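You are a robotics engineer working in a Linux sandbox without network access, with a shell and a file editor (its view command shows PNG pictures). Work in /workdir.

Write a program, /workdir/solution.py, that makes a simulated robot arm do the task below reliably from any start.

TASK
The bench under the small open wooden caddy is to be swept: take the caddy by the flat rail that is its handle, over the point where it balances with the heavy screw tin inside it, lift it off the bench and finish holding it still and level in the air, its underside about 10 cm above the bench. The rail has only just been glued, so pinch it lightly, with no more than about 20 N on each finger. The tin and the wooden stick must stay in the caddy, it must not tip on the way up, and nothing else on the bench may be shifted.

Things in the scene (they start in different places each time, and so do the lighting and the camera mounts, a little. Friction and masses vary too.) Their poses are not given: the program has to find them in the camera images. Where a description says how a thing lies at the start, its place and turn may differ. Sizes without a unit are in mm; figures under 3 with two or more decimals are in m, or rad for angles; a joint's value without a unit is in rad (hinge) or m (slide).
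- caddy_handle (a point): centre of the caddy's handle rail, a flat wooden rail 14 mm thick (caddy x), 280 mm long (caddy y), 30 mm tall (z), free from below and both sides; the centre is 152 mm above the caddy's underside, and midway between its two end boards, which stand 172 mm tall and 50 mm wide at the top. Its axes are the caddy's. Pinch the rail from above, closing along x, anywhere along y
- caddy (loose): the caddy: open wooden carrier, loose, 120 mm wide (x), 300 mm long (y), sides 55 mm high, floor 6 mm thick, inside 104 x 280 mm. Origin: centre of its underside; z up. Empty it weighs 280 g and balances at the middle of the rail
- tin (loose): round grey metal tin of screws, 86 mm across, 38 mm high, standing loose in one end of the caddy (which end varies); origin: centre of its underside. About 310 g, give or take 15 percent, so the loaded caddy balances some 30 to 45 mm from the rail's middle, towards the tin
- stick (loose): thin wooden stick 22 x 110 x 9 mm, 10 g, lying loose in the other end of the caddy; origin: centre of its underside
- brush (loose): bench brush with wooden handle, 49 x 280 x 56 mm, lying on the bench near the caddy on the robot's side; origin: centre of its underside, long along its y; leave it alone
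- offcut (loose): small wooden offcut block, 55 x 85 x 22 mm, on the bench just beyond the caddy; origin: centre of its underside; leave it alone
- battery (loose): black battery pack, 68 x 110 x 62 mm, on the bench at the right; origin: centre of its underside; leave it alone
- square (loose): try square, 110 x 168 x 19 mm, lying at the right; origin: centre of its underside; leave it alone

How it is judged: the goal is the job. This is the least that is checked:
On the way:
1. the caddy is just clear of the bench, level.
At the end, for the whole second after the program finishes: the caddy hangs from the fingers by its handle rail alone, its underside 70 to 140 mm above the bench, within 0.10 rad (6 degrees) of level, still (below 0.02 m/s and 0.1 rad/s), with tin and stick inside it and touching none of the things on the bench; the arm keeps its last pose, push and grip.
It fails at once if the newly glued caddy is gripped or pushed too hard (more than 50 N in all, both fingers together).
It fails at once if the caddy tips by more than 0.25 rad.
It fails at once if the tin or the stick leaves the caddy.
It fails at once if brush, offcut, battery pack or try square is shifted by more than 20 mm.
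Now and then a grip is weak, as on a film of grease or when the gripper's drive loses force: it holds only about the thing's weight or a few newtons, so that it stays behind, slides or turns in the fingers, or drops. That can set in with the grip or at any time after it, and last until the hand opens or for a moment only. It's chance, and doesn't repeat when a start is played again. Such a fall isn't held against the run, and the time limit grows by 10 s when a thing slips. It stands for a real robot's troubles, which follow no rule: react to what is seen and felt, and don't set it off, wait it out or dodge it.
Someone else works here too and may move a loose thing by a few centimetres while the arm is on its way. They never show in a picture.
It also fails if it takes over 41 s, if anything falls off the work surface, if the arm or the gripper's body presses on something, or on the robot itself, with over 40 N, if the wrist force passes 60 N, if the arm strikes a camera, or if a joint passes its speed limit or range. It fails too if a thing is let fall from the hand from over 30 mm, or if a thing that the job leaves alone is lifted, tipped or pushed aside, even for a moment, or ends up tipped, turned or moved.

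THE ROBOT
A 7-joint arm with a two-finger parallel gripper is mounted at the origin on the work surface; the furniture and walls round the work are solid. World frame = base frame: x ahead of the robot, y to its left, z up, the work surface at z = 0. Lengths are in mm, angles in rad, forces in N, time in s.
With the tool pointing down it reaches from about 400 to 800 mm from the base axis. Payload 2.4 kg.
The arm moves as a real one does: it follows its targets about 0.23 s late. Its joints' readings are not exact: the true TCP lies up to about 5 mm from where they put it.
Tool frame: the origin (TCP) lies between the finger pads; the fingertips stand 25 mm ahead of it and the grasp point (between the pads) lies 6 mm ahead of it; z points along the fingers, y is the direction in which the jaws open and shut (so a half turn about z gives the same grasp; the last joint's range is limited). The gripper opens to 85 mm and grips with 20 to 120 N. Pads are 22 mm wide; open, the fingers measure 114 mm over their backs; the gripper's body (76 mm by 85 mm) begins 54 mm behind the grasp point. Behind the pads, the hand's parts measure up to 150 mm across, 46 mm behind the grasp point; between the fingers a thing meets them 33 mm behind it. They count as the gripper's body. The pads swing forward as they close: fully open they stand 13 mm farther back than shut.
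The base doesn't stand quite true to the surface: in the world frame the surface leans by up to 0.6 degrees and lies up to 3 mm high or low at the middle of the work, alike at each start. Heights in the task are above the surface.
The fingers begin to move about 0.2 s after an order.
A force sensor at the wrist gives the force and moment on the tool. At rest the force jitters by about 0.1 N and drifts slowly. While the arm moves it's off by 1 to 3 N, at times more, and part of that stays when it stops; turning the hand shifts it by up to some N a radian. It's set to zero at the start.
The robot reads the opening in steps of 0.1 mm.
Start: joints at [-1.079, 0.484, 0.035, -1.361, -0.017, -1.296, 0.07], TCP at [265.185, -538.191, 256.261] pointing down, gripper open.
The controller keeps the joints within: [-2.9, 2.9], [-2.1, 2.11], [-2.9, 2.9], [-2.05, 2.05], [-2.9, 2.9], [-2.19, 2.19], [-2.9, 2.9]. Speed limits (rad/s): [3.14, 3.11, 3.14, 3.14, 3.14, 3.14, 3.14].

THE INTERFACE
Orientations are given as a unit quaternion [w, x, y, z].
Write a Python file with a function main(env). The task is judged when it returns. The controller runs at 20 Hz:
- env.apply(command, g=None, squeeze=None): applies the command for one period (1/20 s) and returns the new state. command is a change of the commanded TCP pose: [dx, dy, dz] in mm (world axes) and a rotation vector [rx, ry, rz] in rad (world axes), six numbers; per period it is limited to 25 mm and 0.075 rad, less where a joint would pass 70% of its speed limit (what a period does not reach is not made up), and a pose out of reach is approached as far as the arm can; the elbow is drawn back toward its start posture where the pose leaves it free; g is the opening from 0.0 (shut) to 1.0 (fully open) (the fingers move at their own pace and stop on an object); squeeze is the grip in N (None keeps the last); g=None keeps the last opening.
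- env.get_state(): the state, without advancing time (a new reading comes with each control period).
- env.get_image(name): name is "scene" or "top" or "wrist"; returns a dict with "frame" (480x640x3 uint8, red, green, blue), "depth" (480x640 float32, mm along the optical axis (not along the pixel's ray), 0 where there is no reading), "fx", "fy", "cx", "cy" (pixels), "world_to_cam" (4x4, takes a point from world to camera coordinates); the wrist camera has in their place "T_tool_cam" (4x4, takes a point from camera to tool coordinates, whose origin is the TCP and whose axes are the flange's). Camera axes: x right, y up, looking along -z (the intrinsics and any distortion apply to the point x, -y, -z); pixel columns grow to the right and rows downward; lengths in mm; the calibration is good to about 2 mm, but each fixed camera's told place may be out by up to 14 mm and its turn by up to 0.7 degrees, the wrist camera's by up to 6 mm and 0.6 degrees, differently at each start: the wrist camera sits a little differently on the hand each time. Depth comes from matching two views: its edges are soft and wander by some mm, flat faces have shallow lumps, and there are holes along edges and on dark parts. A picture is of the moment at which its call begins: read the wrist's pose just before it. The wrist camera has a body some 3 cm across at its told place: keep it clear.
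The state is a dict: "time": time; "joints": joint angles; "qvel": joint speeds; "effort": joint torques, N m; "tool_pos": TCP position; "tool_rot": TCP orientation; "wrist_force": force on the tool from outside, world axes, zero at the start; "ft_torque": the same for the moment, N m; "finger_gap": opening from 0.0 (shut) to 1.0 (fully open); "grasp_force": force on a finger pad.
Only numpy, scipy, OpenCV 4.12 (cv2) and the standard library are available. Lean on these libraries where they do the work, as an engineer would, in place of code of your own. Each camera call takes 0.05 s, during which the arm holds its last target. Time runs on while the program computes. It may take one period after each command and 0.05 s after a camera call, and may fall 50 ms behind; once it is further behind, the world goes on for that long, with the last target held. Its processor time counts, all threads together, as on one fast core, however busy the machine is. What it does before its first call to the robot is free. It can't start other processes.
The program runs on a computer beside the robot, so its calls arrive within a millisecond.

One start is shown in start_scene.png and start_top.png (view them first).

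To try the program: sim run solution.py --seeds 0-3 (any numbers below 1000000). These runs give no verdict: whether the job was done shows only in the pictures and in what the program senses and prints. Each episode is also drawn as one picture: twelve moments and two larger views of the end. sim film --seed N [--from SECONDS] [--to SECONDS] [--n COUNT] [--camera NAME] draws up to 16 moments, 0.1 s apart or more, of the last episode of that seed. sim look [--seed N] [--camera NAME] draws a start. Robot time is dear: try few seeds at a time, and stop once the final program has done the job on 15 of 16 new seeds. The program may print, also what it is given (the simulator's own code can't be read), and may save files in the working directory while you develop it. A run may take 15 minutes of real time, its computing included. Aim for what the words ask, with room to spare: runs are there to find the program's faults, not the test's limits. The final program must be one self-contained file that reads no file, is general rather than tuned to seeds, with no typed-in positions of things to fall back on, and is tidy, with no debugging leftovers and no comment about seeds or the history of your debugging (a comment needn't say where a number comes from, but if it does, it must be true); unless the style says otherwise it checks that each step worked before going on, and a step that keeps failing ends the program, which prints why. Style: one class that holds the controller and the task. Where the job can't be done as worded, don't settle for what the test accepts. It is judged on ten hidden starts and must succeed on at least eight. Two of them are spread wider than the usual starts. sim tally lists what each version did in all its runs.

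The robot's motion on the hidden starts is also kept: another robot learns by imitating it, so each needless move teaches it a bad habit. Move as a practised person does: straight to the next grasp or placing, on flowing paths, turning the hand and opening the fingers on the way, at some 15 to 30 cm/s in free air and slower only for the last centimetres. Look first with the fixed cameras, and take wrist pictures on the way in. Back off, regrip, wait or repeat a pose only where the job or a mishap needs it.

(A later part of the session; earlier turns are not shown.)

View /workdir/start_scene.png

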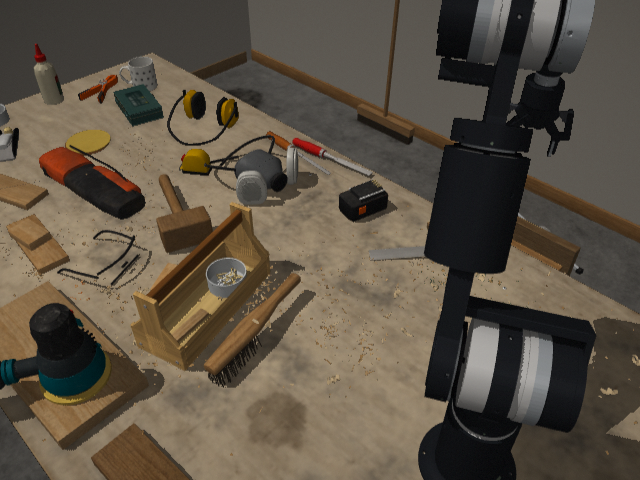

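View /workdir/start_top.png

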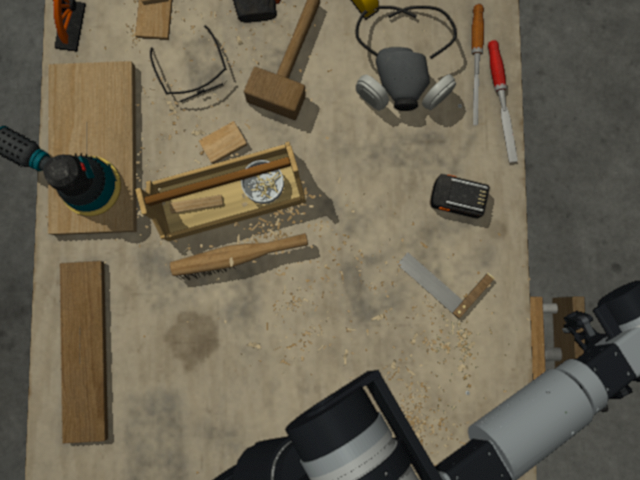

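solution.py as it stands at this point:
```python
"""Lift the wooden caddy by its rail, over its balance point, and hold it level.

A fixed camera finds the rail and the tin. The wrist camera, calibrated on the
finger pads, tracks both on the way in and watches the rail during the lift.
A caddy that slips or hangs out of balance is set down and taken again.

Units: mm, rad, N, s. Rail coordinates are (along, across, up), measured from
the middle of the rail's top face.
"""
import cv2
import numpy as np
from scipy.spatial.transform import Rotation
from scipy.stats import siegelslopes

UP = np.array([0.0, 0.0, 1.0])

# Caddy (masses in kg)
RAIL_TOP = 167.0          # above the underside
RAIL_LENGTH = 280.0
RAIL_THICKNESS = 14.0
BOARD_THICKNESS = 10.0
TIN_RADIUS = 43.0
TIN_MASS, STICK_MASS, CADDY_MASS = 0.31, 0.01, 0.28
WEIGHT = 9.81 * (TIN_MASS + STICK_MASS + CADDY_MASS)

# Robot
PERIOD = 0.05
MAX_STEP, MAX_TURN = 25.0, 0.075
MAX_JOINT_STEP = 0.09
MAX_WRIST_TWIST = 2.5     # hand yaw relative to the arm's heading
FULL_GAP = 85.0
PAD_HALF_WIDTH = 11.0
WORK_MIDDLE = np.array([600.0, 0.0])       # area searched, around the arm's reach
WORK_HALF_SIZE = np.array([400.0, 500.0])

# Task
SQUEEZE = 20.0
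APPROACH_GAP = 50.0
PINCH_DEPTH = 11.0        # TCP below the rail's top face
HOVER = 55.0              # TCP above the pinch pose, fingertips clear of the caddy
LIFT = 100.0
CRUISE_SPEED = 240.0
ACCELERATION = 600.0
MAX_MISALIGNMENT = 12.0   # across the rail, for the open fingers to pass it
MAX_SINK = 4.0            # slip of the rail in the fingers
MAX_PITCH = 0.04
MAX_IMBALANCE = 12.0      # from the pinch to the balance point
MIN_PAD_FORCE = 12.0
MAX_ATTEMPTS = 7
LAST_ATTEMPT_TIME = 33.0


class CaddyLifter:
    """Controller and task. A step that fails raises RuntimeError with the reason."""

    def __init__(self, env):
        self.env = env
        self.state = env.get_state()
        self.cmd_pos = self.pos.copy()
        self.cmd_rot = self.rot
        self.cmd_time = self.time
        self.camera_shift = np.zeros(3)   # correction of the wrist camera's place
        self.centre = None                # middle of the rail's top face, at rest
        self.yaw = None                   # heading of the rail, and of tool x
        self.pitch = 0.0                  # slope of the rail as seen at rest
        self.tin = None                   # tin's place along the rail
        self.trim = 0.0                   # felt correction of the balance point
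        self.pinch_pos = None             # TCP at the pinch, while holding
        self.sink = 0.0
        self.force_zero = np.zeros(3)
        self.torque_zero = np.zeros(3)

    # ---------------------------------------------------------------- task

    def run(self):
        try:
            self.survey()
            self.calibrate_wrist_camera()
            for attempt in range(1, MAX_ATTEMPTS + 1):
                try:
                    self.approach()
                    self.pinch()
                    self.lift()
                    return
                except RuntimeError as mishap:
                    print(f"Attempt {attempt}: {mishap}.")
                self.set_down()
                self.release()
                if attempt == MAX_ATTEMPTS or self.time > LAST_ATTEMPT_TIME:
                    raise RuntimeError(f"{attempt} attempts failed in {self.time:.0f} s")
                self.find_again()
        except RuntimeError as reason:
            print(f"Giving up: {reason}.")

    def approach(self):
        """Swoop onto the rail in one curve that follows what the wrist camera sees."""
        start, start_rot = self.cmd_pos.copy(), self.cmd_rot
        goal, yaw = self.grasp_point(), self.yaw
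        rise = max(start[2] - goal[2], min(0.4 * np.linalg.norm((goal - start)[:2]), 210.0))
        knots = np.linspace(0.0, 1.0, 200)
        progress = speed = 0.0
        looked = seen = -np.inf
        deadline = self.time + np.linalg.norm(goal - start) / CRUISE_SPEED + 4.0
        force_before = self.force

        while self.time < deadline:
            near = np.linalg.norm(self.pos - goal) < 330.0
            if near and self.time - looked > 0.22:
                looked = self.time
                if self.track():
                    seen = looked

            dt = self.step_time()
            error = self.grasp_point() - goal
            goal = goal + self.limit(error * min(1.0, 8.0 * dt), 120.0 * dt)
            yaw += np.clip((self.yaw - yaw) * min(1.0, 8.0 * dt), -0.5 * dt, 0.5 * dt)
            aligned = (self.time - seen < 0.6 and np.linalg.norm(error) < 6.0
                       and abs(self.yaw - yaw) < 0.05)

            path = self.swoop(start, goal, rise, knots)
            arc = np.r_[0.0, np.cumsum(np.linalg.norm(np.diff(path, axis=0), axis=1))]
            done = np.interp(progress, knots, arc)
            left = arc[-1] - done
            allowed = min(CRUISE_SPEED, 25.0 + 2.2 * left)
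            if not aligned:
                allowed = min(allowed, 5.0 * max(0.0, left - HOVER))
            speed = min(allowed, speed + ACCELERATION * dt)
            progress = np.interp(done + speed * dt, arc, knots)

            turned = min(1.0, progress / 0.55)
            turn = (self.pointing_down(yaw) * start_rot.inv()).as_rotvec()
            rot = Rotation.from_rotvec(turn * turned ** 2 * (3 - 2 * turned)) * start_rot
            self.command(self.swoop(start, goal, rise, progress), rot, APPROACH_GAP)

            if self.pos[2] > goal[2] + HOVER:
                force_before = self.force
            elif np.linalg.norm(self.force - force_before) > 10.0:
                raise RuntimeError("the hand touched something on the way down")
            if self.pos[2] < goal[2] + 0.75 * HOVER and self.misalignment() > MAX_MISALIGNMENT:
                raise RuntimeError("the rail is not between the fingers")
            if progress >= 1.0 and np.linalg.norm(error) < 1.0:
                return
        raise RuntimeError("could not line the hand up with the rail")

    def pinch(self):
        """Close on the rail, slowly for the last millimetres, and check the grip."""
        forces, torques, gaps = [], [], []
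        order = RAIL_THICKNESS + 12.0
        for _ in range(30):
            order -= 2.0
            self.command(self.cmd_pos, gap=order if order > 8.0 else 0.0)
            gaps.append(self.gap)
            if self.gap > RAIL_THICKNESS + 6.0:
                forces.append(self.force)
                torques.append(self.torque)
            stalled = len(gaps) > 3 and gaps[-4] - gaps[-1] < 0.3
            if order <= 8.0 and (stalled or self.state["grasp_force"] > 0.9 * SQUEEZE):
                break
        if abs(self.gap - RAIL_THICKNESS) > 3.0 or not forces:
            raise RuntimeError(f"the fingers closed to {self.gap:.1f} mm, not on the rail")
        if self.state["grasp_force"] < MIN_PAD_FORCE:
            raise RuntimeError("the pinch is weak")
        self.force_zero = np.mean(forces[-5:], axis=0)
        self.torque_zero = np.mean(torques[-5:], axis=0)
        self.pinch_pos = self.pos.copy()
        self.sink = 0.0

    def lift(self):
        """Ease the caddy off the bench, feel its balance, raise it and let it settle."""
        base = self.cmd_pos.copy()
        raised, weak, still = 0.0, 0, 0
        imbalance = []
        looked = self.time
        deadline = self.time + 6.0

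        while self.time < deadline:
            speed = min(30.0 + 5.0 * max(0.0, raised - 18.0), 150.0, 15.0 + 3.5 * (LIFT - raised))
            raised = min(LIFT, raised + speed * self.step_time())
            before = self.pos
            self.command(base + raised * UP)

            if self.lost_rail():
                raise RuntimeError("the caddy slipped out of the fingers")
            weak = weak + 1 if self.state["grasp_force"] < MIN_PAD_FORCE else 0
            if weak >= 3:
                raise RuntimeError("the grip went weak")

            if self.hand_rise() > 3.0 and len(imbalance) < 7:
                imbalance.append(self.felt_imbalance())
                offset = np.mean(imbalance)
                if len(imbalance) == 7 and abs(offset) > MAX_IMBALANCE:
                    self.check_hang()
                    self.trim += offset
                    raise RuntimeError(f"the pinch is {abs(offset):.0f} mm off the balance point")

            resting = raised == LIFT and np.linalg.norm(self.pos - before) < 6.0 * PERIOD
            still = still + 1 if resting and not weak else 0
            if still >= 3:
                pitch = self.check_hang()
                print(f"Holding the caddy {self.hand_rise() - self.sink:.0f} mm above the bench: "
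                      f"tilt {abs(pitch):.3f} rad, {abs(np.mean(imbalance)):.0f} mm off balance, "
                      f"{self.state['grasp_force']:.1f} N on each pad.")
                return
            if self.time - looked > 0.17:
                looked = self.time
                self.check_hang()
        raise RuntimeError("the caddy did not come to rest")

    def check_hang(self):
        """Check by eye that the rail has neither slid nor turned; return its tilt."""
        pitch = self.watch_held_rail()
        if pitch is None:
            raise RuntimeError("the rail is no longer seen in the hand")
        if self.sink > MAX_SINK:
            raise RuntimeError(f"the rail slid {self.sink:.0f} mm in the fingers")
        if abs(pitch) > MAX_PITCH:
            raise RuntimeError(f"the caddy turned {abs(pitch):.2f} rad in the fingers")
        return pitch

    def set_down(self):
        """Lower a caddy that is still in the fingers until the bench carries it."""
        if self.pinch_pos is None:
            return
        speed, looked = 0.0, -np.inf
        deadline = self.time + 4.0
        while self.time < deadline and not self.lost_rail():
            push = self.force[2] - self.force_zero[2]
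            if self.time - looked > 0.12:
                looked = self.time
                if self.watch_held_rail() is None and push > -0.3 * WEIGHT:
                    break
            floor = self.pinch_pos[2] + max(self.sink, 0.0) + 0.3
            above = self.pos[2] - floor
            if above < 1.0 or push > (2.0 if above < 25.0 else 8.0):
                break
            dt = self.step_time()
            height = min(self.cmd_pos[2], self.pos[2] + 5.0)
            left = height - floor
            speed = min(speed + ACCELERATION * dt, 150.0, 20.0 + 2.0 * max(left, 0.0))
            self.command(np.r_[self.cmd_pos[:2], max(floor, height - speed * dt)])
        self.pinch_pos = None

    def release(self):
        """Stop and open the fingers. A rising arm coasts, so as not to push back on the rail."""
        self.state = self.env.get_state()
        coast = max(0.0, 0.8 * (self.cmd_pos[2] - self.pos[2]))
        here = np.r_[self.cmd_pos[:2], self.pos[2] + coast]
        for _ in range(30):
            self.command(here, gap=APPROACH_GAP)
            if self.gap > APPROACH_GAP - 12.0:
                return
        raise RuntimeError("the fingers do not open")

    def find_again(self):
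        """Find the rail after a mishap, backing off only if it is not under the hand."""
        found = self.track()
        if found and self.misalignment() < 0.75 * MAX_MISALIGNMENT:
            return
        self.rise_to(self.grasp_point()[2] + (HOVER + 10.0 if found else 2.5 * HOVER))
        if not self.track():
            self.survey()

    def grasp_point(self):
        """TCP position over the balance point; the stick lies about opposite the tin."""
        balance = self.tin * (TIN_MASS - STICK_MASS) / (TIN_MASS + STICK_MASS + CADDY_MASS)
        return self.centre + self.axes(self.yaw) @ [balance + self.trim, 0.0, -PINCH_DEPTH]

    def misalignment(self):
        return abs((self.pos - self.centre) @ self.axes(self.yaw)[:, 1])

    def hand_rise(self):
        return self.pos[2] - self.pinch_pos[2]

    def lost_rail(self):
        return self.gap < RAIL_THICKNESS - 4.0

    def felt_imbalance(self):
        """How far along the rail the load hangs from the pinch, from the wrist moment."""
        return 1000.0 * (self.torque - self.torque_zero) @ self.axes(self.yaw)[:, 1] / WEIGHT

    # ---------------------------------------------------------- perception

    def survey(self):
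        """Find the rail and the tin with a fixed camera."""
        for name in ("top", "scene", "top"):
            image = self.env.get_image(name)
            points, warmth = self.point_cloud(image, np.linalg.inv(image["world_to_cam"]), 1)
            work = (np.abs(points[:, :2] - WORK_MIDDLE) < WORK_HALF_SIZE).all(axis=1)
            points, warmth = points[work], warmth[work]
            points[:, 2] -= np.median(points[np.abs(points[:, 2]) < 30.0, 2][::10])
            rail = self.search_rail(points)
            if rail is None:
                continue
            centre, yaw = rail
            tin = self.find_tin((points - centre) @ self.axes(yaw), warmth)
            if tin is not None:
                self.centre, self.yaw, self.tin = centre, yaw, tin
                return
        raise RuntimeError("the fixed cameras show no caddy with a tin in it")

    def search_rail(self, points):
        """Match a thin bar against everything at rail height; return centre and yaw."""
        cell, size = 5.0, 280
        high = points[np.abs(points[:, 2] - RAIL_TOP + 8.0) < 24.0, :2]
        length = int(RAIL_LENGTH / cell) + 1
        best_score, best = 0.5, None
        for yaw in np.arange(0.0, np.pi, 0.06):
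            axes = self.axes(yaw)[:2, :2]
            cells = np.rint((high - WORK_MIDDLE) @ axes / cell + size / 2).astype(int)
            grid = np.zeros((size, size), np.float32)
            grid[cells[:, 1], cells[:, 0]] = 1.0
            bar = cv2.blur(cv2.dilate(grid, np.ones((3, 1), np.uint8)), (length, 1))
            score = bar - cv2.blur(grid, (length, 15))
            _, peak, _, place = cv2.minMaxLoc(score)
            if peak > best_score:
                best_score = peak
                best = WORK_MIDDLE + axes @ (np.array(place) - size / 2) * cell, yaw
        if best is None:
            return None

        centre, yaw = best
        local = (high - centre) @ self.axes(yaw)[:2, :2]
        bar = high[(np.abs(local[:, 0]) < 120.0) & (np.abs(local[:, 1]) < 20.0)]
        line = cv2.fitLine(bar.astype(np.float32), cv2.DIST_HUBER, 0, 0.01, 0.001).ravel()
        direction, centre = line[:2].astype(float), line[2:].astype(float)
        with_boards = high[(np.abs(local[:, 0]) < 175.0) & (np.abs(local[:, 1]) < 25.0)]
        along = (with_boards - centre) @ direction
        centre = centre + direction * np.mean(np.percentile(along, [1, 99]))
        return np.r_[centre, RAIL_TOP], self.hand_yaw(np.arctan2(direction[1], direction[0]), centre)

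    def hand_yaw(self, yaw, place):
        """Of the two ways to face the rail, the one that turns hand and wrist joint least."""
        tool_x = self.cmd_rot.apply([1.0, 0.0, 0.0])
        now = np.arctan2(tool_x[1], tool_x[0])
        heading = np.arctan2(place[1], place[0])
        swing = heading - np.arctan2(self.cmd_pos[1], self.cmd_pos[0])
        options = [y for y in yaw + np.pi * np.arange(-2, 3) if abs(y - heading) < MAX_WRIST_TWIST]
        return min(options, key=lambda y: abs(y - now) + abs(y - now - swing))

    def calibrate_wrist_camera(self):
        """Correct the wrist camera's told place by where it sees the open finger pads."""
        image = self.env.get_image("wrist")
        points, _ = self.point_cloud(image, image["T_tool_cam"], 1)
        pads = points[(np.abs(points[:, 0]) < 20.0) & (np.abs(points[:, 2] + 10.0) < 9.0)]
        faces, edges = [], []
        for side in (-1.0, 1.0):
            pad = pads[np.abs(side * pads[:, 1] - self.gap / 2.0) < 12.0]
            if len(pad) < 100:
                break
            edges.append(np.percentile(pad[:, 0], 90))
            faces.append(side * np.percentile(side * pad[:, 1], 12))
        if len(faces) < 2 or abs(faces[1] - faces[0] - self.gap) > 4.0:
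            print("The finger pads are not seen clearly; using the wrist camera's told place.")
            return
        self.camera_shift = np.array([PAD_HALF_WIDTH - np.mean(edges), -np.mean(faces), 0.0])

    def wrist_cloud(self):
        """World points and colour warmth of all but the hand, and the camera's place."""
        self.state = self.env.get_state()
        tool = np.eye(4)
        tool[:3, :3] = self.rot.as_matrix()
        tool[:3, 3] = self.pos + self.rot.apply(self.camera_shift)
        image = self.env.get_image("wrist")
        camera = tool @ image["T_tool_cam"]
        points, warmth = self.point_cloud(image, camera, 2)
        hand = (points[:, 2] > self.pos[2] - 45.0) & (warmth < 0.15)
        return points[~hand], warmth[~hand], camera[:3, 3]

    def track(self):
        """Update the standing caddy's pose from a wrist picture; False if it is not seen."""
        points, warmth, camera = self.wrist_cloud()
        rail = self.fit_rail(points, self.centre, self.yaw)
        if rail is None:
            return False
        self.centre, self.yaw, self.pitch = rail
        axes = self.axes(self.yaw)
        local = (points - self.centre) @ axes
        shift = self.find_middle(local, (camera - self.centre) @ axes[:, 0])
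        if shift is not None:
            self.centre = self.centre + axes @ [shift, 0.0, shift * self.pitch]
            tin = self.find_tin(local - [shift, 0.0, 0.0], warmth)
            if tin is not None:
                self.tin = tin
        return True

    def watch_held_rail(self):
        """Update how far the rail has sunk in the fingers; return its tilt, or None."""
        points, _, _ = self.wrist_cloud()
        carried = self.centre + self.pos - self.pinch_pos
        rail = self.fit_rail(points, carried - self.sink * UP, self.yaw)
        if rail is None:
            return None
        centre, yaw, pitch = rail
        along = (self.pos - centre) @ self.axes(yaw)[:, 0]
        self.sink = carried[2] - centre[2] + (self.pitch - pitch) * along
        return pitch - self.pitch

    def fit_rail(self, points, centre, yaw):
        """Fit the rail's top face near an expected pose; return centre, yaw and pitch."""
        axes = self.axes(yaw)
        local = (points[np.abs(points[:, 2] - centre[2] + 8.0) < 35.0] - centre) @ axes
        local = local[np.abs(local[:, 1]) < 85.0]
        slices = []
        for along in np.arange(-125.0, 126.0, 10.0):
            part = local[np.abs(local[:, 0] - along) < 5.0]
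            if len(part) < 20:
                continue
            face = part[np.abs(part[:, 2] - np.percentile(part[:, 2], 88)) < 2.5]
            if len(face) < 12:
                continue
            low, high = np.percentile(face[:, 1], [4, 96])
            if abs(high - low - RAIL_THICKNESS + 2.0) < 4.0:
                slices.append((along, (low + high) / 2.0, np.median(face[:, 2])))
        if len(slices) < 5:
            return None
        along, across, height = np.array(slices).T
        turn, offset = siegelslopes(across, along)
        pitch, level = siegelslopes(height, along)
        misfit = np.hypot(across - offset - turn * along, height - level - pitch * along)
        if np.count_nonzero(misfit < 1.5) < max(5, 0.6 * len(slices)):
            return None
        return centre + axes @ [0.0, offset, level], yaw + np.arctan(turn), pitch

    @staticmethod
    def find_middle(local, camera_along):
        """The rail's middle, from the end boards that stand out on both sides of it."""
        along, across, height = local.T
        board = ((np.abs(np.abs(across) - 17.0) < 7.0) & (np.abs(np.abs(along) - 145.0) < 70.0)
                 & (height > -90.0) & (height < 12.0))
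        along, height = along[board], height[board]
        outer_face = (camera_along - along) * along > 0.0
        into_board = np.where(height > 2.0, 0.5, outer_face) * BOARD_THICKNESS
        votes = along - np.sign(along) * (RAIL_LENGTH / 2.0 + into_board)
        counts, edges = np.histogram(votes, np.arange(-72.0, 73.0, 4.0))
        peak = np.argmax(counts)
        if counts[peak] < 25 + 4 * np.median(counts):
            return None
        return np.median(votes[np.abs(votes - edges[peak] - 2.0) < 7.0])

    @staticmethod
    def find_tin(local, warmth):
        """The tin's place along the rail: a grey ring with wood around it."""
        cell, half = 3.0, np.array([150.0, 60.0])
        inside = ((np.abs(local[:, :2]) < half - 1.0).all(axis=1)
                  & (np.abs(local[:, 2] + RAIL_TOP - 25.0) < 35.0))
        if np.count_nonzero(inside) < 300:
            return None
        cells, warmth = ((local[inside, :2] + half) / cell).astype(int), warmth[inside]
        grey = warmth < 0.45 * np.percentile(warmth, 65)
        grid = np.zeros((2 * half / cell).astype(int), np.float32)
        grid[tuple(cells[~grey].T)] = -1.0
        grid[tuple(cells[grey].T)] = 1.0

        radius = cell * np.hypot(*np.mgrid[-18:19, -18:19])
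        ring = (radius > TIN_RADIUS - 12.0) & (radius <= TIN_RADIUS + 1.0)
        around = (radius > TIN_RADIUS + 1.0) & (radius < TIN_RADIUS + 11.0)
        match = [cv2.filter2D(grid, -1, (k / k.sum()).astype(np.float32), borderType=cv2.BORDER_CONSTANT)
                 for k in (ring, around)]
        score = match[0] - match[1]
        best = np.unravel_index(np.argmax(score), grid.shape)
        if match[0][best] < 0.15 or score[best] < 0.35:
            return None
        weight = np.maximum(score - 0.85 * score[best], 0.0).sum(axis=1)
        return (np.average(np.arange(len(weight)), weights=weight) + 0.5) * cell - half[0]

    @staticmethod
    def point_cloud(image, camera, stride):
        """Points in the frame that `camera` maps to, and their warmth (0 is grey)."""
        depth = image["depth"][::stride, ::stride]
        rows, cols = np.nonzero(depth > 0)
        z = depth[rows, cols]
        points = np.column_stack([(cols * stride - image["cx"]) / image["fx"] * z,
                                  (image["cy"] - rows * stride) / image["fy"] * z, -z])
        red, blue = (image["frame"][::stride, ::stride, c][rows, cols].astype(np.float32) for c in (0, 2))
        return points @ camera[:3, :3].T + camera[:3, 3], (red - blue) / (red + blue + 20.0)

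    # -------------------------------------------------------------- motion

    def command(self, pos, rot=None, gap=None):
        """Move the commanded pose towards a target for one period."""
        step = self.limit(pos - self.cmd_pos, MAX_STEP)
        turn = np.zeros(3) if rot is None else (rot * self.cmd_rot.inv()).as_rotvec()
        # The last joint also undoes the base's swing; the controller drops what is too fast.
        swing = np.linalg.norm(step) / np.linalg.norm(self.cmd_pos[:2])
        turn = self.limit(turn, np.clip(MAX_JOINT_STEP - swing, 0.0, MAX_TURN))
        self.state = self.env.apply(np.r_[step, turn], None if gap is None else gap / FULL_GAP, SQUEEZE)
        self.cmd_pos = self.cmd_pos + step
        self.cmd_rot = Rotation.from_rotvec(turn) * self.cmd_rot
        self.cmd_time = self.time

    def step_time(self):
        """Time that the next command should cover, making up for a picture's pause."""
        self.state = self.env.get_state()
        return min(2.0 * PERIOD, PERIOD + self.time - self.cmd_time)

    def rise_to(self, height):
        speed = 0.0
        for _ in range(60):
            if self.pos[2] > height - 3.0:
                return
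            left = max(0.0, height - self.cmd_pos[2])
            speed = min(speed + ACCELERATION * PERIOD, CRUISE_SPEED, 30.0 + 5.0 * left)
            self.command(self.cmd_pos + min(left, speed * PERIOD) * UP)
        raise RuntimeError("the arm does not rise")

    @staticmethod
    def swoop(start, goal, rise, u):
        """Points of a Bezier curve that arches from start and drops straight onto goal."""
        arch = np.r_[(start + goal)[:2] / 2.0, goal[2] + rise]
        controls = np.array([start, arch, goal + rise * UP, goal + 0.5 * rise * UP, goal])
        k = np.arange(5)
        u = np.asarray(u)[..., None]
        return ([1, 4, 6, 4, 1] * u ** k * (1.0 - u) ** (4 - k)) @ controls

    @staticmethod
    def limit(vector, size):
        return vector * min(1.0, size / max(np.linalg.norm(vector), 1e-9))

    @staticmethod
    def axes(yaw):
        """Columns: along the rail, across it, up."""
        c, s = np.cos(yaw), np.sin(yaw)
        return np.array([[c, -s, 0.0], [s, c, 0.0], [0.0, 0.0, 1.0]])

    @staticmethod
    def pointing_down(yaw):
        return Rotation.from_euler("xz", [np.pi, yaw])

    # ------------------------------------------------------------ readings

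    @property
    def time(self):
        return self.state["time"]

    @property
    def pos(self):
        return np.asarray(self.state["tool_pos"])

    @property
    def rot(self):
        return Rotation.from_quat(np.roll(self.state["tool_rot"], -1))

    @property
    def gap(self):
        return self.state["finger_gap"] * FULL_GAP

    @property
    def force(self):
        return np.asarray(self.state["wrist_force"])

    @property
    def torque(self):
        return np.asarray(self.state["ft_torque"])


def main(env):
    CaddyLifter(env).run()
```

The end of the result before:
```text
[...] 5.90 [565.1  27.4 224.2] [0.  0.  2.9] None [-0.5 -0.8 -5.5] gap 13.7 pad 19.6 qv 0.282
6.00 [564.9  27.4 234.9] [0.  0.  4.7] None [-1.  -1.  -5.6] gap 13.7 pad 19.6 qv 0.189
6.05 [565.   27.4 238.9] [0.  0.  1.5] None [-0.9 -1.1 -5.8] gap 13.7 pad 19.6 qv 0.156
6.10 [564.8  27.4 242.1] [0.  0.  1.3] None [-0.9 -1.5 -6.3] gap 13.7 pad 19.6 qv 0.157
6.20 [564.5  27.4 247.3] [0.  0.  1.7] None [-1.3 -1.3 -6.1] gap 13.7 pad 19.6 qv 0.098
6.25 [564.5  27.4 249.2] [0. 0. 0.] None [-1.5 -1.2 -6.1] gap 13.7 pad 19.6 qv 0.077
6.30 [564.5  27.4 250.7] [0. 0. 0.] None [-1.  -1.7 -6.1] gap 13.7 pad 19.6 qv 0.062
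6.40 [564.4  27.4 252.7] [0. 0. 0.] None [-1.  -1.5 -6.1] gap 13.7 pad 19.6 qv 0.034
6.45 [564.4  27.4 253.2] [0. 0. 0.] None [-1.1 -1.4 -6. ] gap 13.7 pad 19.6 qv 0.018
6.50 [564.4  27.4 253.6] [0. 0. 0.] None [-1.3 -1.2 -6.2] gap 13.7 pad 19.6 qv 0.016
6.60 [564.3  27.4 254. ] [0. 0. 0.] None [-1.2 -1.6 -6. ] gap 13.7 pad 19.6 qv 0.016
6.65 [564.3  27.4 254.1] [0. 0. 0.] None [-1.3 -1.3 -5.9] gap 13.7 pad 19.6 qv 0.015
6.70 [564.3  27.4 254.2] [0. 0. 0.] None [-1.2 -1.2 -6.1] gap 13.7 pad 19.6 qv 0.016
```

```bash
cd /workdir; python3 - <<'E'
s=open('solution.py').read()
a=s.index("            if still >= 3:");b=s.index('        raise RuntimeError("the caddy did not come to rest")')
s=s[:a]+'''            if self.time - looked > 0.17:
                looked, sink_before = self.time, self.sink
                pitch = self.check_hang()
                if still >= 2 and abs(self.sink - sink_before) < 0.5:
                    print(f"Holding the caddy {self.hand_rise() - self.sink:.0f} mm above the bench: "
                          f"tilt {abs(pitch):.3f} rad, {abs(np.mean(imbalance)):.0f} mm off balance, "
                          f"{self.state['grasp_force']:.1f} N on each pad.")
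                    return
'''+s[b:]
open('solution.py','w').write(s)
E
sed 's/^SQUEEZE = 20.0/SQUEEZE = 18.0/' solution.py | cat - wrap.txt > dev.py; sim run dev.py --seeds 4
```

```text
seed 4: ran (9.75 s)
  peaks (forces smoothed over 0.04 s; joint_speed as a share of its limit): {'wrist_N': 6.39, 'joint_speed': 0.26}
  printed:
    Attempt 1: the rail slid 11 mm in the fingers.
    Holding the caddy 100 mm above the bench: tilt 0.001 rad, 5 mm off balance, 19.6 N on each pad.
    survey [580.5 -61.1 167. ] 0.96 -73.15318042849836 | final [585.2 -65.9 159.3] 0.98 -76.01124471514845 shift [-1.3 -1.   0. ]
    track +++++++++++ [-69.6 -69.  -72.7 -72.6 -74.6 -76.  -76.  -76.  -76.  -76.  -76. ] moved 5.3
    times [('approach', 3.55), ('pinch', 4.1), ('set_down', 4.75), ('release', 5.2), ('approach', 5.65), ('pinch', 6.2), ('lift', 8.4)]
    imb [ 1.2  0.3 -0.6 -0.6  4.2  5.4  3.1  3.7  5.3  3.4  8. ] sink max/end [12.1  0. ] pitch mrad max [2.]
    max pad 20.2 end pad 19.6 max up 2.1 end F [-0.1  0.3 -5.7] end imb 5.3 q7 -1.06
seed 4 drawn, picture: /workdir/pics/film_27_4.png
1 run
```

```bash
cd /workdir; sim run solution.py --seeds 200-207 | grep -v -e printed: ; sim run solution.py --seeds 208-215 | grep -v printed:
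```

```text
seed 200: ran (9.95 s)
  peaks (forces smoothed over 0.04 s; joint_speed as a share of its limit): {'wrist_N': 6.36, 'joint_speed': 0.32}
    Attempt 1: the rail slid 11 mm in the fingers.
    Holding the caddy 99 mm above the bench: tilt 0.001 rad, 3 mm off balance, 19.6 N on each pad.
seed 201: ran (8.8 s)
  peaks (forces smoothed over 0.04 s; joint_speed as a share of its limit): {'wrist_N': 6.38, 'joint_speed': 0.25}
    Attempt 1: the rail slid 4 mm in the fingers.
    Holding the caddy 99 mm above the bench: tilt 0.000 rad, 1 mm off balance, 19.6 N on each pad.
seed 202: ran (7.9 s)
  peaks (forces smoothed over 0.04 s; joint_speed as a share of its limit): {'wrist_N': 6.56, 'joint_speed': 0.23}
    Holding the caddy 100 mm above the bench: tilt 0.003 rad, 2 mm off balance, 19.6 N on each pad.
seed 203: ran (8.15 s)
  peaks (forces smoothed over 0.04 s; joint_speed as a share of its limit): {'wrist_N': 6.65, 'joint_speed': 0.29}
    Holding the caddy 100 mm above the bench: tilt 0.000 rad, 0 mm off balance, 19.6 N on each pad.
seed 204: ran (8.45 s)
  peaks (forces smoothed over 0.04 s; joint_speed as a share of its limit): {'wrist_N': 6.87, 'joint_speed': 0.29}
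    Holding the caddy 100 mm above the bench: tilt 0.002 rad, 2 mm off balance, 19.6 N on each pad.
seed 205: ran (7.4 s)
  peaks (forces smoothed over 0.04 s; joint_speed as a share of its limit): {'wrist_N': 6.19, 'joint_speed': 0.37}
    Holding the caddy 99 mm above the bench: tilt 0.000 rad, 2 mm off balance, 19.6 N on each pad.
seed 206: ran (7.25 s)
  peaks (forces smoothed over 0.04 s; joint_speed as a share of its limit): {'wrist_N': 6.65, 'joint_speed': 0.42}
    Holding the caddy 99 mm above the bench: tilt 0.001 rad, 1 mm off balance, 19.6 N on each pad.
seed 207: ran (7.95 s)
  peaks (forces smoothed over 0.04 s; joint_speed as a share of its limit): {'wrist_N': 6.22, 'joint_speed': 0.16}
    Holding the caddy 100 mm above the bench: tilt 0.000 rad, 1 mm off balance, 19.6 N on each pad.
seed 200 drawn, picture: /workdir/pics/film_35_200.png
seed 201 drawn, picture: /workdir/pics/film_35_201.png
seed 202 drawn, picture: /workdir/pics/film_35_202.png
seed 203 drawn, picture: /workdir/pics/film_35_203.png
seed 204 drawn, picture: /workdir/pics/film_35_204.png
seed 205 drawn, picture: /workdir/pics/film_35_205.png
seed 206 drawn, picture: /workdir/pics/film_35_206.png
seed 207 drawn, picture: /workdir/pics/film_35_207.png
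8 run
seed 208: ran (7.7 s)
  peaks (forces smoothed over 0.04 s; joint_speed as a share of its limit): {'wrist_N': 6.79, 'joint_speed': 0.32}
    Holding the caddy 99 mm above the bench: tilt 0.001 rad, 0 mm off balance, 19.6 N on each pad.
seed 209: ran (7.65 s)
  peaks (forces smoothed over 0.04 s; joint_speed as a share of its limit): {'wrist_N': 6.88, 'joint_speed': 0.25}
    Holding the caddy 100 mm above the bench: tilt 0.001 rad, 0 mm off balance, 19.6 N on each pad.
seed 210: ran (7.85 s, 0.05 s of it while the program computed)
  peaks (forces smoothed over 0.04 s; joint_speed as a share of its limit): {'wrist_N': 6.23, 'joint_speed': 0.19}
    Holding the caddy 100 mm above the bench: tilt 0.000 rad, 3 mm off balance, 19.5 N on each pad.
seed 211: ran (7.9 s, 0.05 s of it while the program computed)
  peaks (forces smoothed over 0.04 s; joint_speed as a share of its limit): {'wrist_N': 7.08, 'joint_speed': 0.19}
    Holding the caddy 100 mm above the bench: tilt 0.001 rad, 1 mm off balance, 19.6 N on each pad.
seed 212: ran (7.65 s)
  peaks (forces smoothed over 0.04 s; joint_speed as a share of its limit): {'wrist_N': 6.88, 'joint_speed': 0.24}
    Holding the caddy 100 mm above the bench: tilt 0.001 rad, 2 mm off balance, 19.6 N on each pad.
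seed 213: ran (8.35 s)
  peaks (forces smoothed over 0.04 s; joint_speed as a share of its limit): {'wrist_N': 6.41, 'joint_speed': 0.26}
    Holding the caddy 100 mm above the bench: tilt 0.000 rad, 1 mm off balance, 19.6 N on each pad.
seed 214: ran (7.5 s)
  peaks (forces smoothed over 0.04 s; joint_speed as a share of its limit): {'wrist_N': 7.07, 'joint_speed': 0.14}
    Holding the caddy 100 mm above the bench: tilt 0.000 rad, 4 mm off balance, 19.6 N on each pad.
seed 215: ran (7.85 s)
  peaks (forces smoothed over 0.04 s; joint_speed as a share of its limit): {'wrist_N': 6.42, 'joint_speed': 0.14}
    Holding the caddy 100 mm above the bench: tilt 0.000 rad, 4 mm off balance, 19.6 N on each pad.
seed 208 drawn, picture: /workdir/pics/film_43_208.png
seed 209 drawn, picture: /workdir/pics/film_43_209.png
seed 210 drawn, picture: /workdir/pics/film_43_210.png
seed 211 drawn, picture: /workdir/pics/film_43_211.png
seed 212 drawn, picture: /workdir/pics/film_43_212.png
seed 213 drawn, picture: /workdir/pics/film_43_213.png
seed 214 drawn, picture: /workdir/pics/film_43_214.png
seed 215 drawn, picture: /workdir/pics/film_43_215.png
8 run
```

```bash
cd /workdir; python3 -c "
import cv2,numpy as np,glob
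o=[]
for s in range(200,216):
    a=cv2.imread(glob.glob(f'pics/film_*_{s}.png')[0])
    t=np.hstack([cv2.resize(a[0:225,0:300][70:215,20:220],(310,225)),cv2.resize(a[450:675,900:1200][70:215,20:220],(310,225)),cv2.resize(a[675:,:600],(300,225))]);cv2.putText(t,str(s),(5,25),0,.8,(0,255,0),2);o.append(t)
cv2.imwrite('v.png',np.vstack([np.hstack(o[i:i+2]) for i in range(0,16,2)]))"; sim tally | tail -30; sed -n 1,235p solution.py
```

View /workdir/v.png

```text
versions 1-1: 4 runs
version 2, probe.py: 1 runs, on seeds 1; peak wrist force 7 N, highest fall 0 mm, largest shift of a thing to be left alone 0 mm
version 3, dev.py: 3 runs, on seeds 0-2; peak wrist force 7 N, highest fall 0 mm, largest shift of a thing to be left alone 0 mm
version 4, dev.py: 4 runs, on seeds 6,10-11,18; peak wrist force 7 N, highest fall 0 mm, largest shift of a thing to be left alone 0 mm
version 5, t_drop.py: 1 runs, on seeds 5; peak wrist force 9 N, highest fall 6 mm, largest shift of a thing to be left alone 0 mm
version 6, t_bal.py: 1 runs, on seeds 10; peak wrist force 7 N, highest fall 0 mm, largest shift of a thing to be left alone 0 mm
version 7, t_high.py: 1 runs, on seeds 14; peak wrist force 6 N, highest fall 1 mm, largest shift of a thing to be left alone 0 mm
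version 8, t_drop.py: 1 runs, on seeds 7; peak wrist force 7 N, highest fall 44 mm, largest shift of a thing to be left alone 0 mm
version 9, t_move.py: 1 runs, on seeds 8; peak wrist force 7 N, highest fall 0 mm, largest shift of a thing to be left alone 0 mm
version 10, solution.py: 8 runs, on seeds 100-107; peak wrist force 7 N, highest fall 0 mm, largest shift of a thing to be left alone 0 mm
version 11, dev.py: 1 runs, on seeds 104; peak wrist force 7 N, highest fall 0 mm, largest shift of a thing to be left alone 0 mm
version 12, dev.py: 1 runs, on seeds 4; peak wrist force 6 N, highest fall 0 mm, largest shift of a thing to be left alone 0 mm
version 13, solution.py as it stands: 16 runs, on seeds 200-215; peak wrist force 7 N, highest fall 0 mm, largest shift of a thing to be left alone 0 mm
"""Lift the wooden caddy by its rail, over its balance point, and hold it level.

A fixed camera finds the rail and the tin. The wrist camera, calibrated on the
finger pads, tracks both on the way in and watches the rail during the lift.
A caddy that slips or hangs out of balance is set down and taken again.

Units: mm, rad, N, s. Rail coordinates are (along, across, up), measured from
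the middle of the rail's top face.
"""
import cv2
import numpy as np
from scipy.spatial.transform import Rotation
from scipy.stats import siegelslopes

UP = np.array([0.0, 0.0, 1.0])

# Caddy (masses in kg)
RAIL_TOP = 167.0          # above the underside
RAIL_LENGTH = 280.0
RAIL_THICKNESS = 14.0
BOARD_THICKNESS = 10.0
TIN_RADIUS = 43.0
TIN_MASS, STICK_MASS, CADDY_MASS = 0.31, 0.01, 0.28
WEIGHT = 9.81 * (TIN_MASS + STICK_MASS + CADDY_MASS)

# Robot
PERIOD = 0.05
MAX_STEP, MAX_TURN = 25.0, 0.075
MAX_JOINT_STEP = 0.09
MAX_WRIST_TWIST = 2.5     # hand yaw relative to the arm's heading
FULL_GAP = 85.0
PAD_HALF_WIDTH = 11.0
WORK_MIDDLE = np.array([600.0, 0.0])       # area searched, around the arm's reach
WORK_HALF_SIZE = np.array([400.0, 500.0])

# Task
SQUEEZE = 20.0
APPROACH_GAP = 50.0
PINCH_DEPTH = 11.0        # TCP below the rail's top face
HOVER = 55.0              # TCP above the pinch pose, fingertips clear of the caddy
LIFT = 100.0
CRUISE_SPEED = 240.0
ACCELERATION = 600.0
MAX_MISALIGNMENT = 12.0   # across the rail, for the open fingers to pass it
MAX_SINK = 4.0            # slip of the rail in the fingers
MAX_PITCH = 0.04
MAX_IMBALANCE = 12.0      # from the pinch to the balance point
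MIN_PAD_FORCE = 12.0
MAX_ATTEMPTS = 7
LAST_ATTEMPT_TIME = 33.0


class CaddyLifter:
    """Controller and task. A step that fails raises RuntimeError with the reason."""

    def __init__(self, env):
        self.env = env
        self.state = env.get_state()
        self.cmd_pos = self.pos.copy()
        self.cmd_rot = self.rot
        self.cmd_time = self.time
        self.camera_shift = np.zeros(3)   # correction of the wrist camera's place
        self.centre = None                # middle of the rail's top face, at rest
        self.yaw = None                   # heading of the rail, and of tool x
        self.pitch = 0.0                  # slope of the rail as seen at rest
        self.tin = None                   # tin's place along the rail
        self.trim = 0.0                   # felt correction of the balance point
        self.pinch_pos = None             # TCP at the pinch, while holding
        self.sink = 0.0
        self.force_zero = np.zeros(3)
        self.torque_zero = np.zeros(3)

    # ---------------------------------------------------------------- task

    def run(self):
        try:
            self.survey()
            self.calibrate_wrist_camera()
            for attempt in range(1, MAX_ATTEMPTS + 1):
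                try:
                    self.approach()
                    self.pinch()
                    self.lift()
                    return
                except RuntimeError as mishap:
                    print(f"Attempt {attempt}: {mishap}.")
                self.set_down()
                self.release()
                if attempt == MAX_ATTEMPTS or self.time > LAST_ATTEMPT_TIME:
                    raise RuntimeError(f"{attempt} attempts failed in {self.time:.0f} s")
                self.find_again()
        except RuntimeError as reason:
            print(f"Giving up: {reason}.")

    def approach(self):
        """Swoop onto the rail in one curve that follows what the wrist camera sees."""
        start, start_rot = self.cmd_pos.copy(), self.cmd_rot
        goal, yaw = self.grasp_point(), self.yaw
        rise = max(start[2] - goal[2], min(0.4 * np.linalg.norm((goal - start)[:2]), 210.0))
        knots = np.linspace(0.0, 1.0, 200)
        progress = speed = 0.0
        looked = seen = -np.inf
        deadline = self.time + np.linalg.norm(goal - start) / CRUISE_SPEED + 4.0
        force_before = self.force

        while self.time < deadline:
            near = np.linalg.norm(self.pos - goal) < 330.0
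            if near and self.time - looked > 0.22:
                looked = self.time
                if self.track():
                    seen = looked

            dt = self.step_time()
            error = self.grasp_point() - goal
            goal = goal + self.limit(error * min(1.0, 8.0 * dt), 120.0 * dt)
            yaw += np.clip((self.yaw - yaw) * min(1.0, 8.0 * dt), -0.5 * dt, 0.5 * dt)
            aligned = (self.time - seen < 0.6 and np.linalg.norm(error) < 6.0
                       and abs(self.yaw - yaw) < 0.05)

            path = self.swoop(start, goal, rise, knots)
            arc = np.r_[0.0, np.cumsum(np.linalg.norm(np.diff(path, axis=0), axis=1))]
            done = np.interp(progress, knots, arc)
            left = arc[-1] - done
            allowed = min(CRUISE_SPEED, 25.0 + 2.2 * left)
            if not aligned:
                allowed = min(allowed, 5.0 * max(0.0, left - HOVER))
            speed = min(allowed, speed + ACCELERATION * dt)
            progress = np.interp(done + speed * dt, arc, knots)

            turned = min(1.0, progress / 0.55)
            turn = (self.pointing_down(yaw) * start_rot.inv()).as_rotvec()
            rot = Rotation.from_rotvec(turn * turned ** 2 * (3 - 2 * turned)) * start_rot
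            self.command(self.swoop(start, goal, rise, progress), rot, APPROACH_GAP)

            if self.pos[2] > goal[2] + HOVER:
                force_before = self.force
            elif np.linalg.norm(self.force - force_before) > 10.0:
                raise RuntimeError("the hand touched something on the way down")
            if self.pos[2] < goal[2] + 0.75 * HOVER and self.misalignment() > MAX_MISALIGNMENT:
                raise RuntimeError("the rail is not between the fingers")
            if progress >= 1.0 and np.linalg.norm(error) < 1.0:
                return
        raise RuntimeError("could not line the hand up with the rail")

    def pinch(self):
        """Close on the rail, slowly for the last millimetres, and check the grip."""
        forces, torques, gaps = [], [], []
        order = RAIL_THICKNESS + 12.0
        for _ in range(30):
            order -= 2.0
            self.command(self.cmd_pos, gap=order if order > 8.0 else 0.0)
            gaps.append(self.gap)
            if self.gap > RAIL_THICKNESS + 6.0:
                forces.append(self.force)
                torques.append(self.torque)
            stalled = len(gaps) > 3 and gaps[-4] - gaps[-1] < 0.3
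            if order <= 8.0 and (stalled or self.state["grasp_force"] > 0.9 * SQUEEZE):
                break
        if abs(self.gap - RAIL_THICKNESS) > 3.0 or not forces:
            raise RuntimeError(f"the fingers closed to {self.gap:.1f} mm, not on the rail")
        if self.state["grasp_force"] < MIN_PAD_FORCE:
            raise RuntimeError("the pinch is weak")
        self.force_zero = np.mean(forces[-5:], axis=0)
        self.torque_zero = np.mean(torques[-5:], axis=0)
        self.pinch_pos = self.pos.copy()
        self.sink = 0.0

    def lift(self):
        """Ease the caddy off the bench, feel its balance, raise it and let it settle."""
        base = self.cmd_pos.copy()
        raised, weak, still = 0.0, 0, 0
        imbalance = []
        looked = self.time
        deadline = self.time + 6.0

        while self.time < deadline:
            speed = min(30.0 + 5.0 * max(0.0, raised - 18.0), 150.0, 15.0 + 3.5 * (LIFT - raised))
            raised = min(LIFT, raised + speed * self.step_time())
            before = self.pos
            self.command(base + raised * UP)

            if self.lost_rail():
                raise RuntimeError("the caddy slipped out of the fingers")
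            weak = weak + 1 if self.state["grasp_force"] < MIN_PAD_FORCE else 0
            if weak >= 3:
                raise RuntimeError("the grip went weak")

            if self.hand_rise() > 3.0 and len(imbalance) < 7:
                imbalance.append(self.felt_imbalance())
                offset = np.mean(imbalance)
                if len(imbalance) == 7 and abs(offset) > MAX_IMBALANCE:
                    self.check_hang()
                    self.trim += offset
                    raise RuntimeError(f"the pinch is {abs(offset):.0f} mm off the balance point")

            resting = raised == LIFT and np.linalg.norm(self.pos - before) < 6.0 * PERIOD
            still = still + 1 if resting and not weak else 0
            if self.time - looked > 0.17:
                looked, sink_before = self.time, self.sink
                pitch = self.check_hang()
                if still >= 2 and abs(self.sink - sink_before) < 0.5:
                    print(f"Holding the caddy {self.hand_rise() - self.sink:.0f} mm above the bench: "
                          f"tilt {abs(pitch):.3f} rad, {abs(np.mean(imbalance)):.0f} mm off balance, "
                          f"{self.state['grasp_force']:.1f} N on each pad.")
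                    return
        raise RuntimeError("the caddy did not come to rest")

    def check_hang(self):
        """Check by eye that the rail has neither slid nor turned; return its tilt."""
        pitch = self.watch_held_rail()
        if pitch is None:
            raise RuntimeError("the rail is no longer seen in the hand")
        if self.sink > MAX_SINK:
            raise RuntimeError(f"the rail slid {self.sink:.0f} mm in the fingers")
        if abs(pitch) > MAX_PITCH:
            raise RuntimeError(f"the caddy turned {abs(pitch):.2f} rad in the fingers")
        return pitch

    def set_down(self):
        """Lower a caddy that is still in the fingers until the bench carries it."""
        if self.pinch_pos is None:
            return
        speed, looked = 0.0, -np.inf
        deadline = self.time + 4.0
        while self.time < deadline and not self.lost_rail():
            push = self.force[2] - self.force_zero[2]
            if self.time - looked > 0.12:
                looked = self.time
                if self.watch_held_rail() is None and push > -0.3 * WEIGHT:
                    break
            floor = self.pinch_pos[2] + max(self.sink, 0.0) + 0.3
            above = self.pos[2] - floor
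            if above < 1.0 or push > (2.0 if above < 25.0 else 8.0):
                break
            dt = self.step_time()
```

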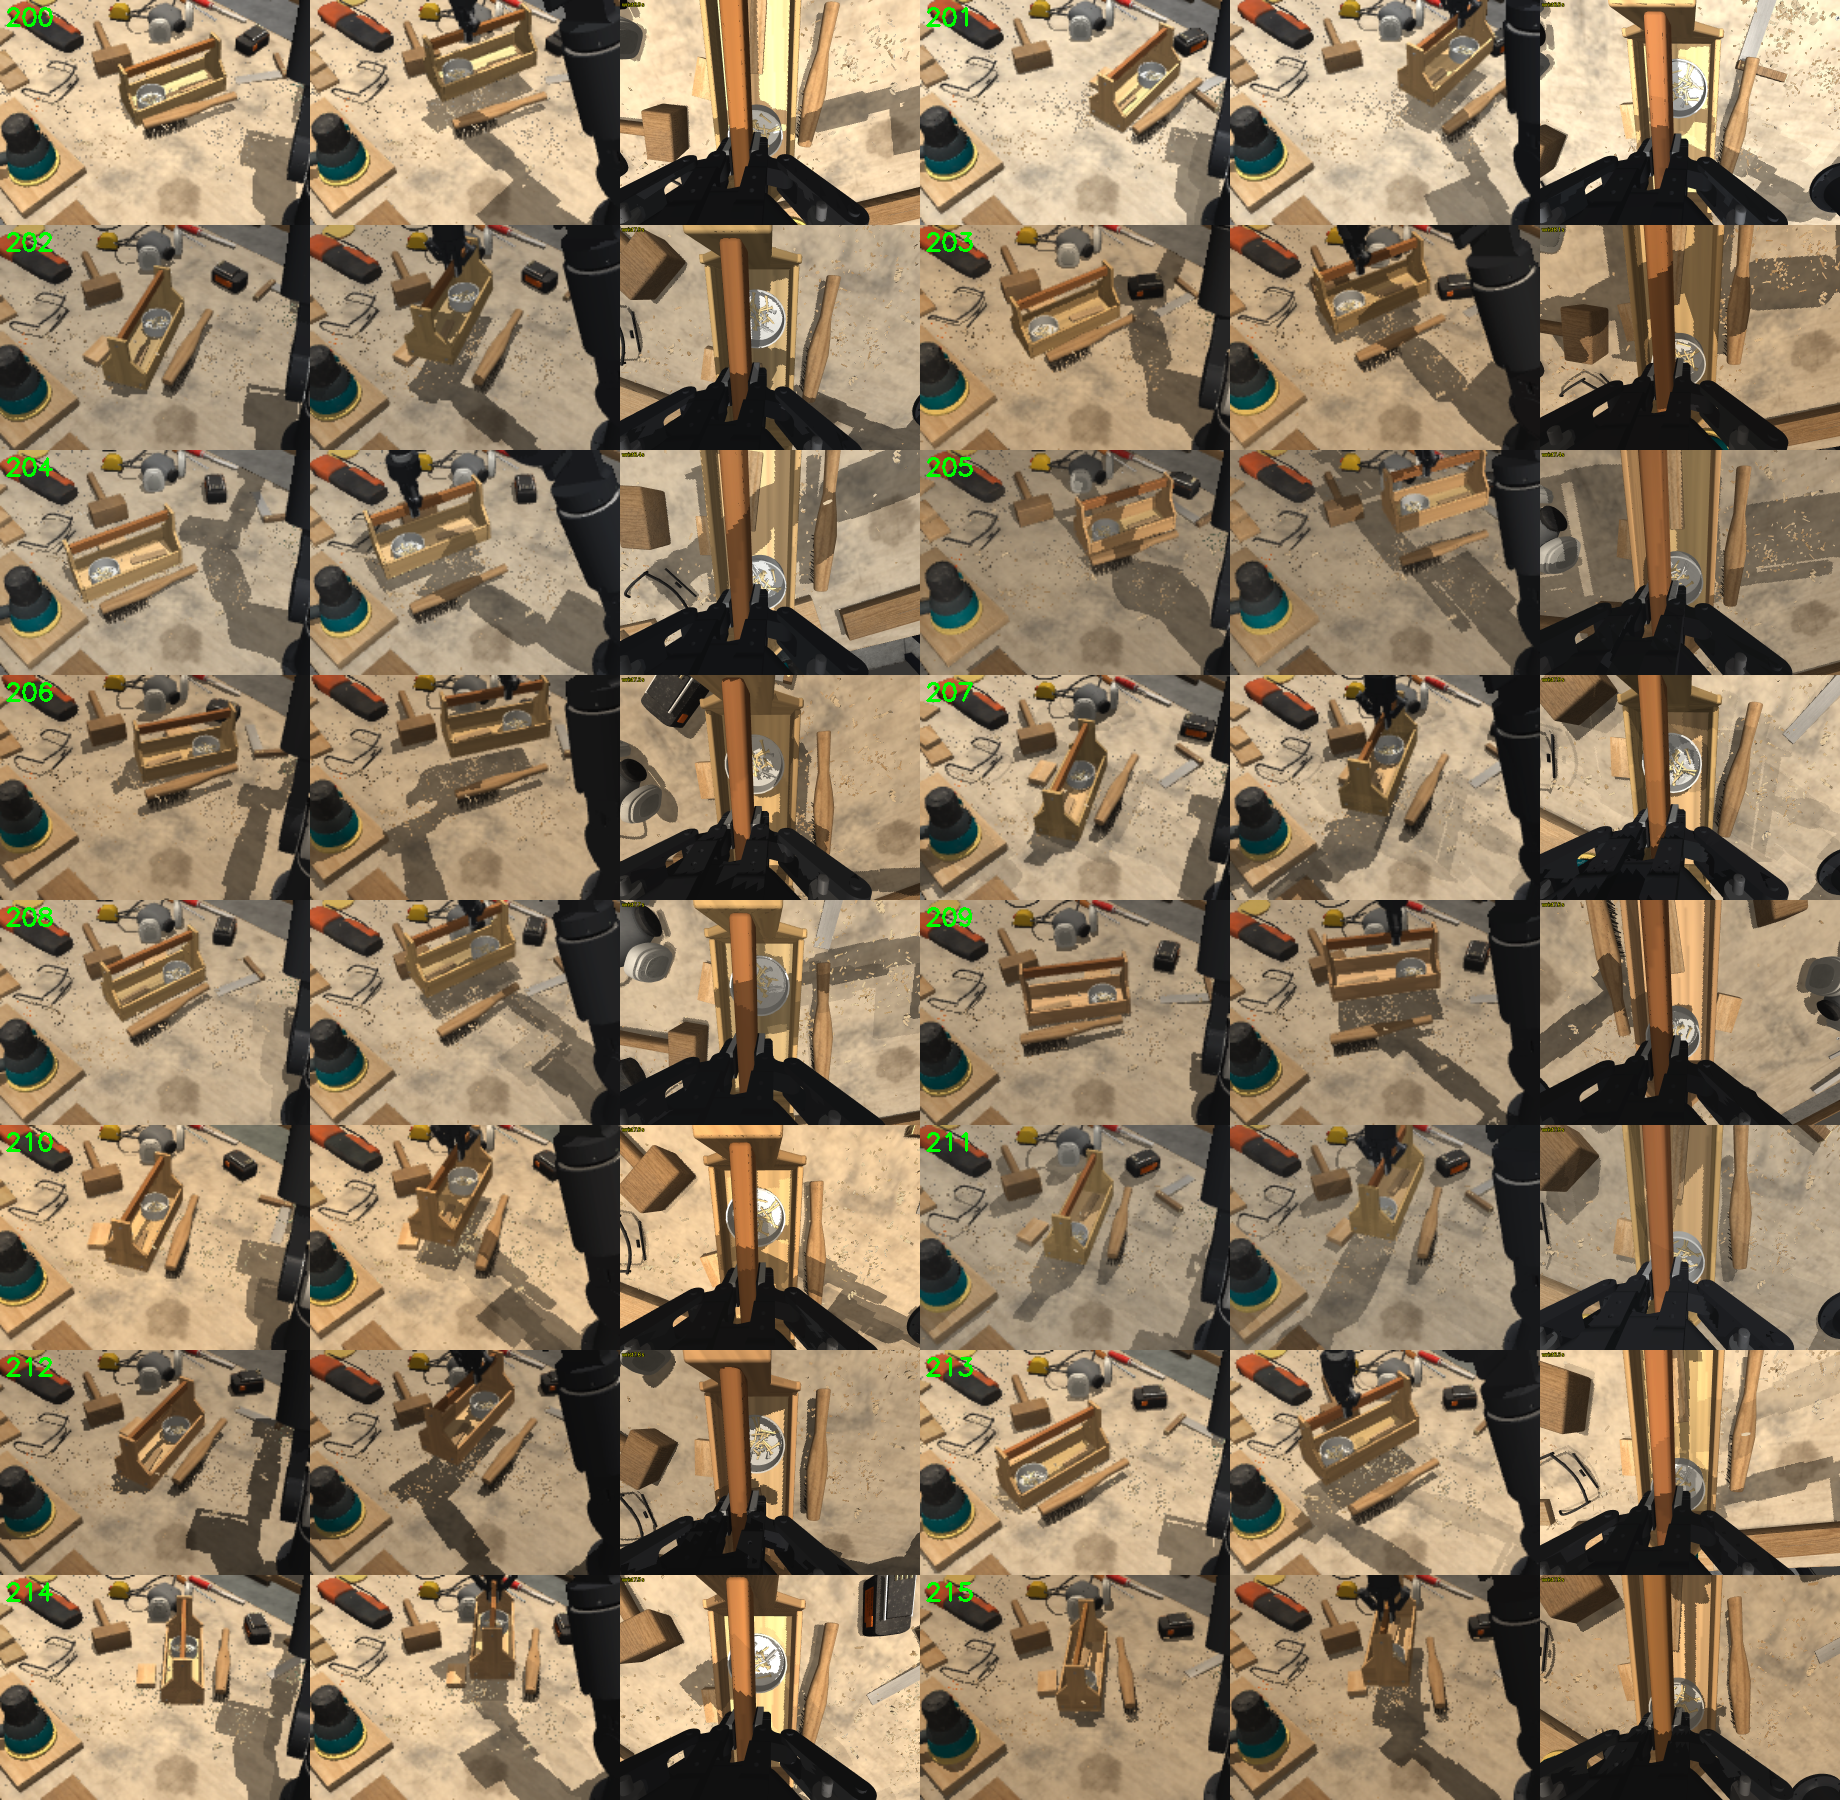

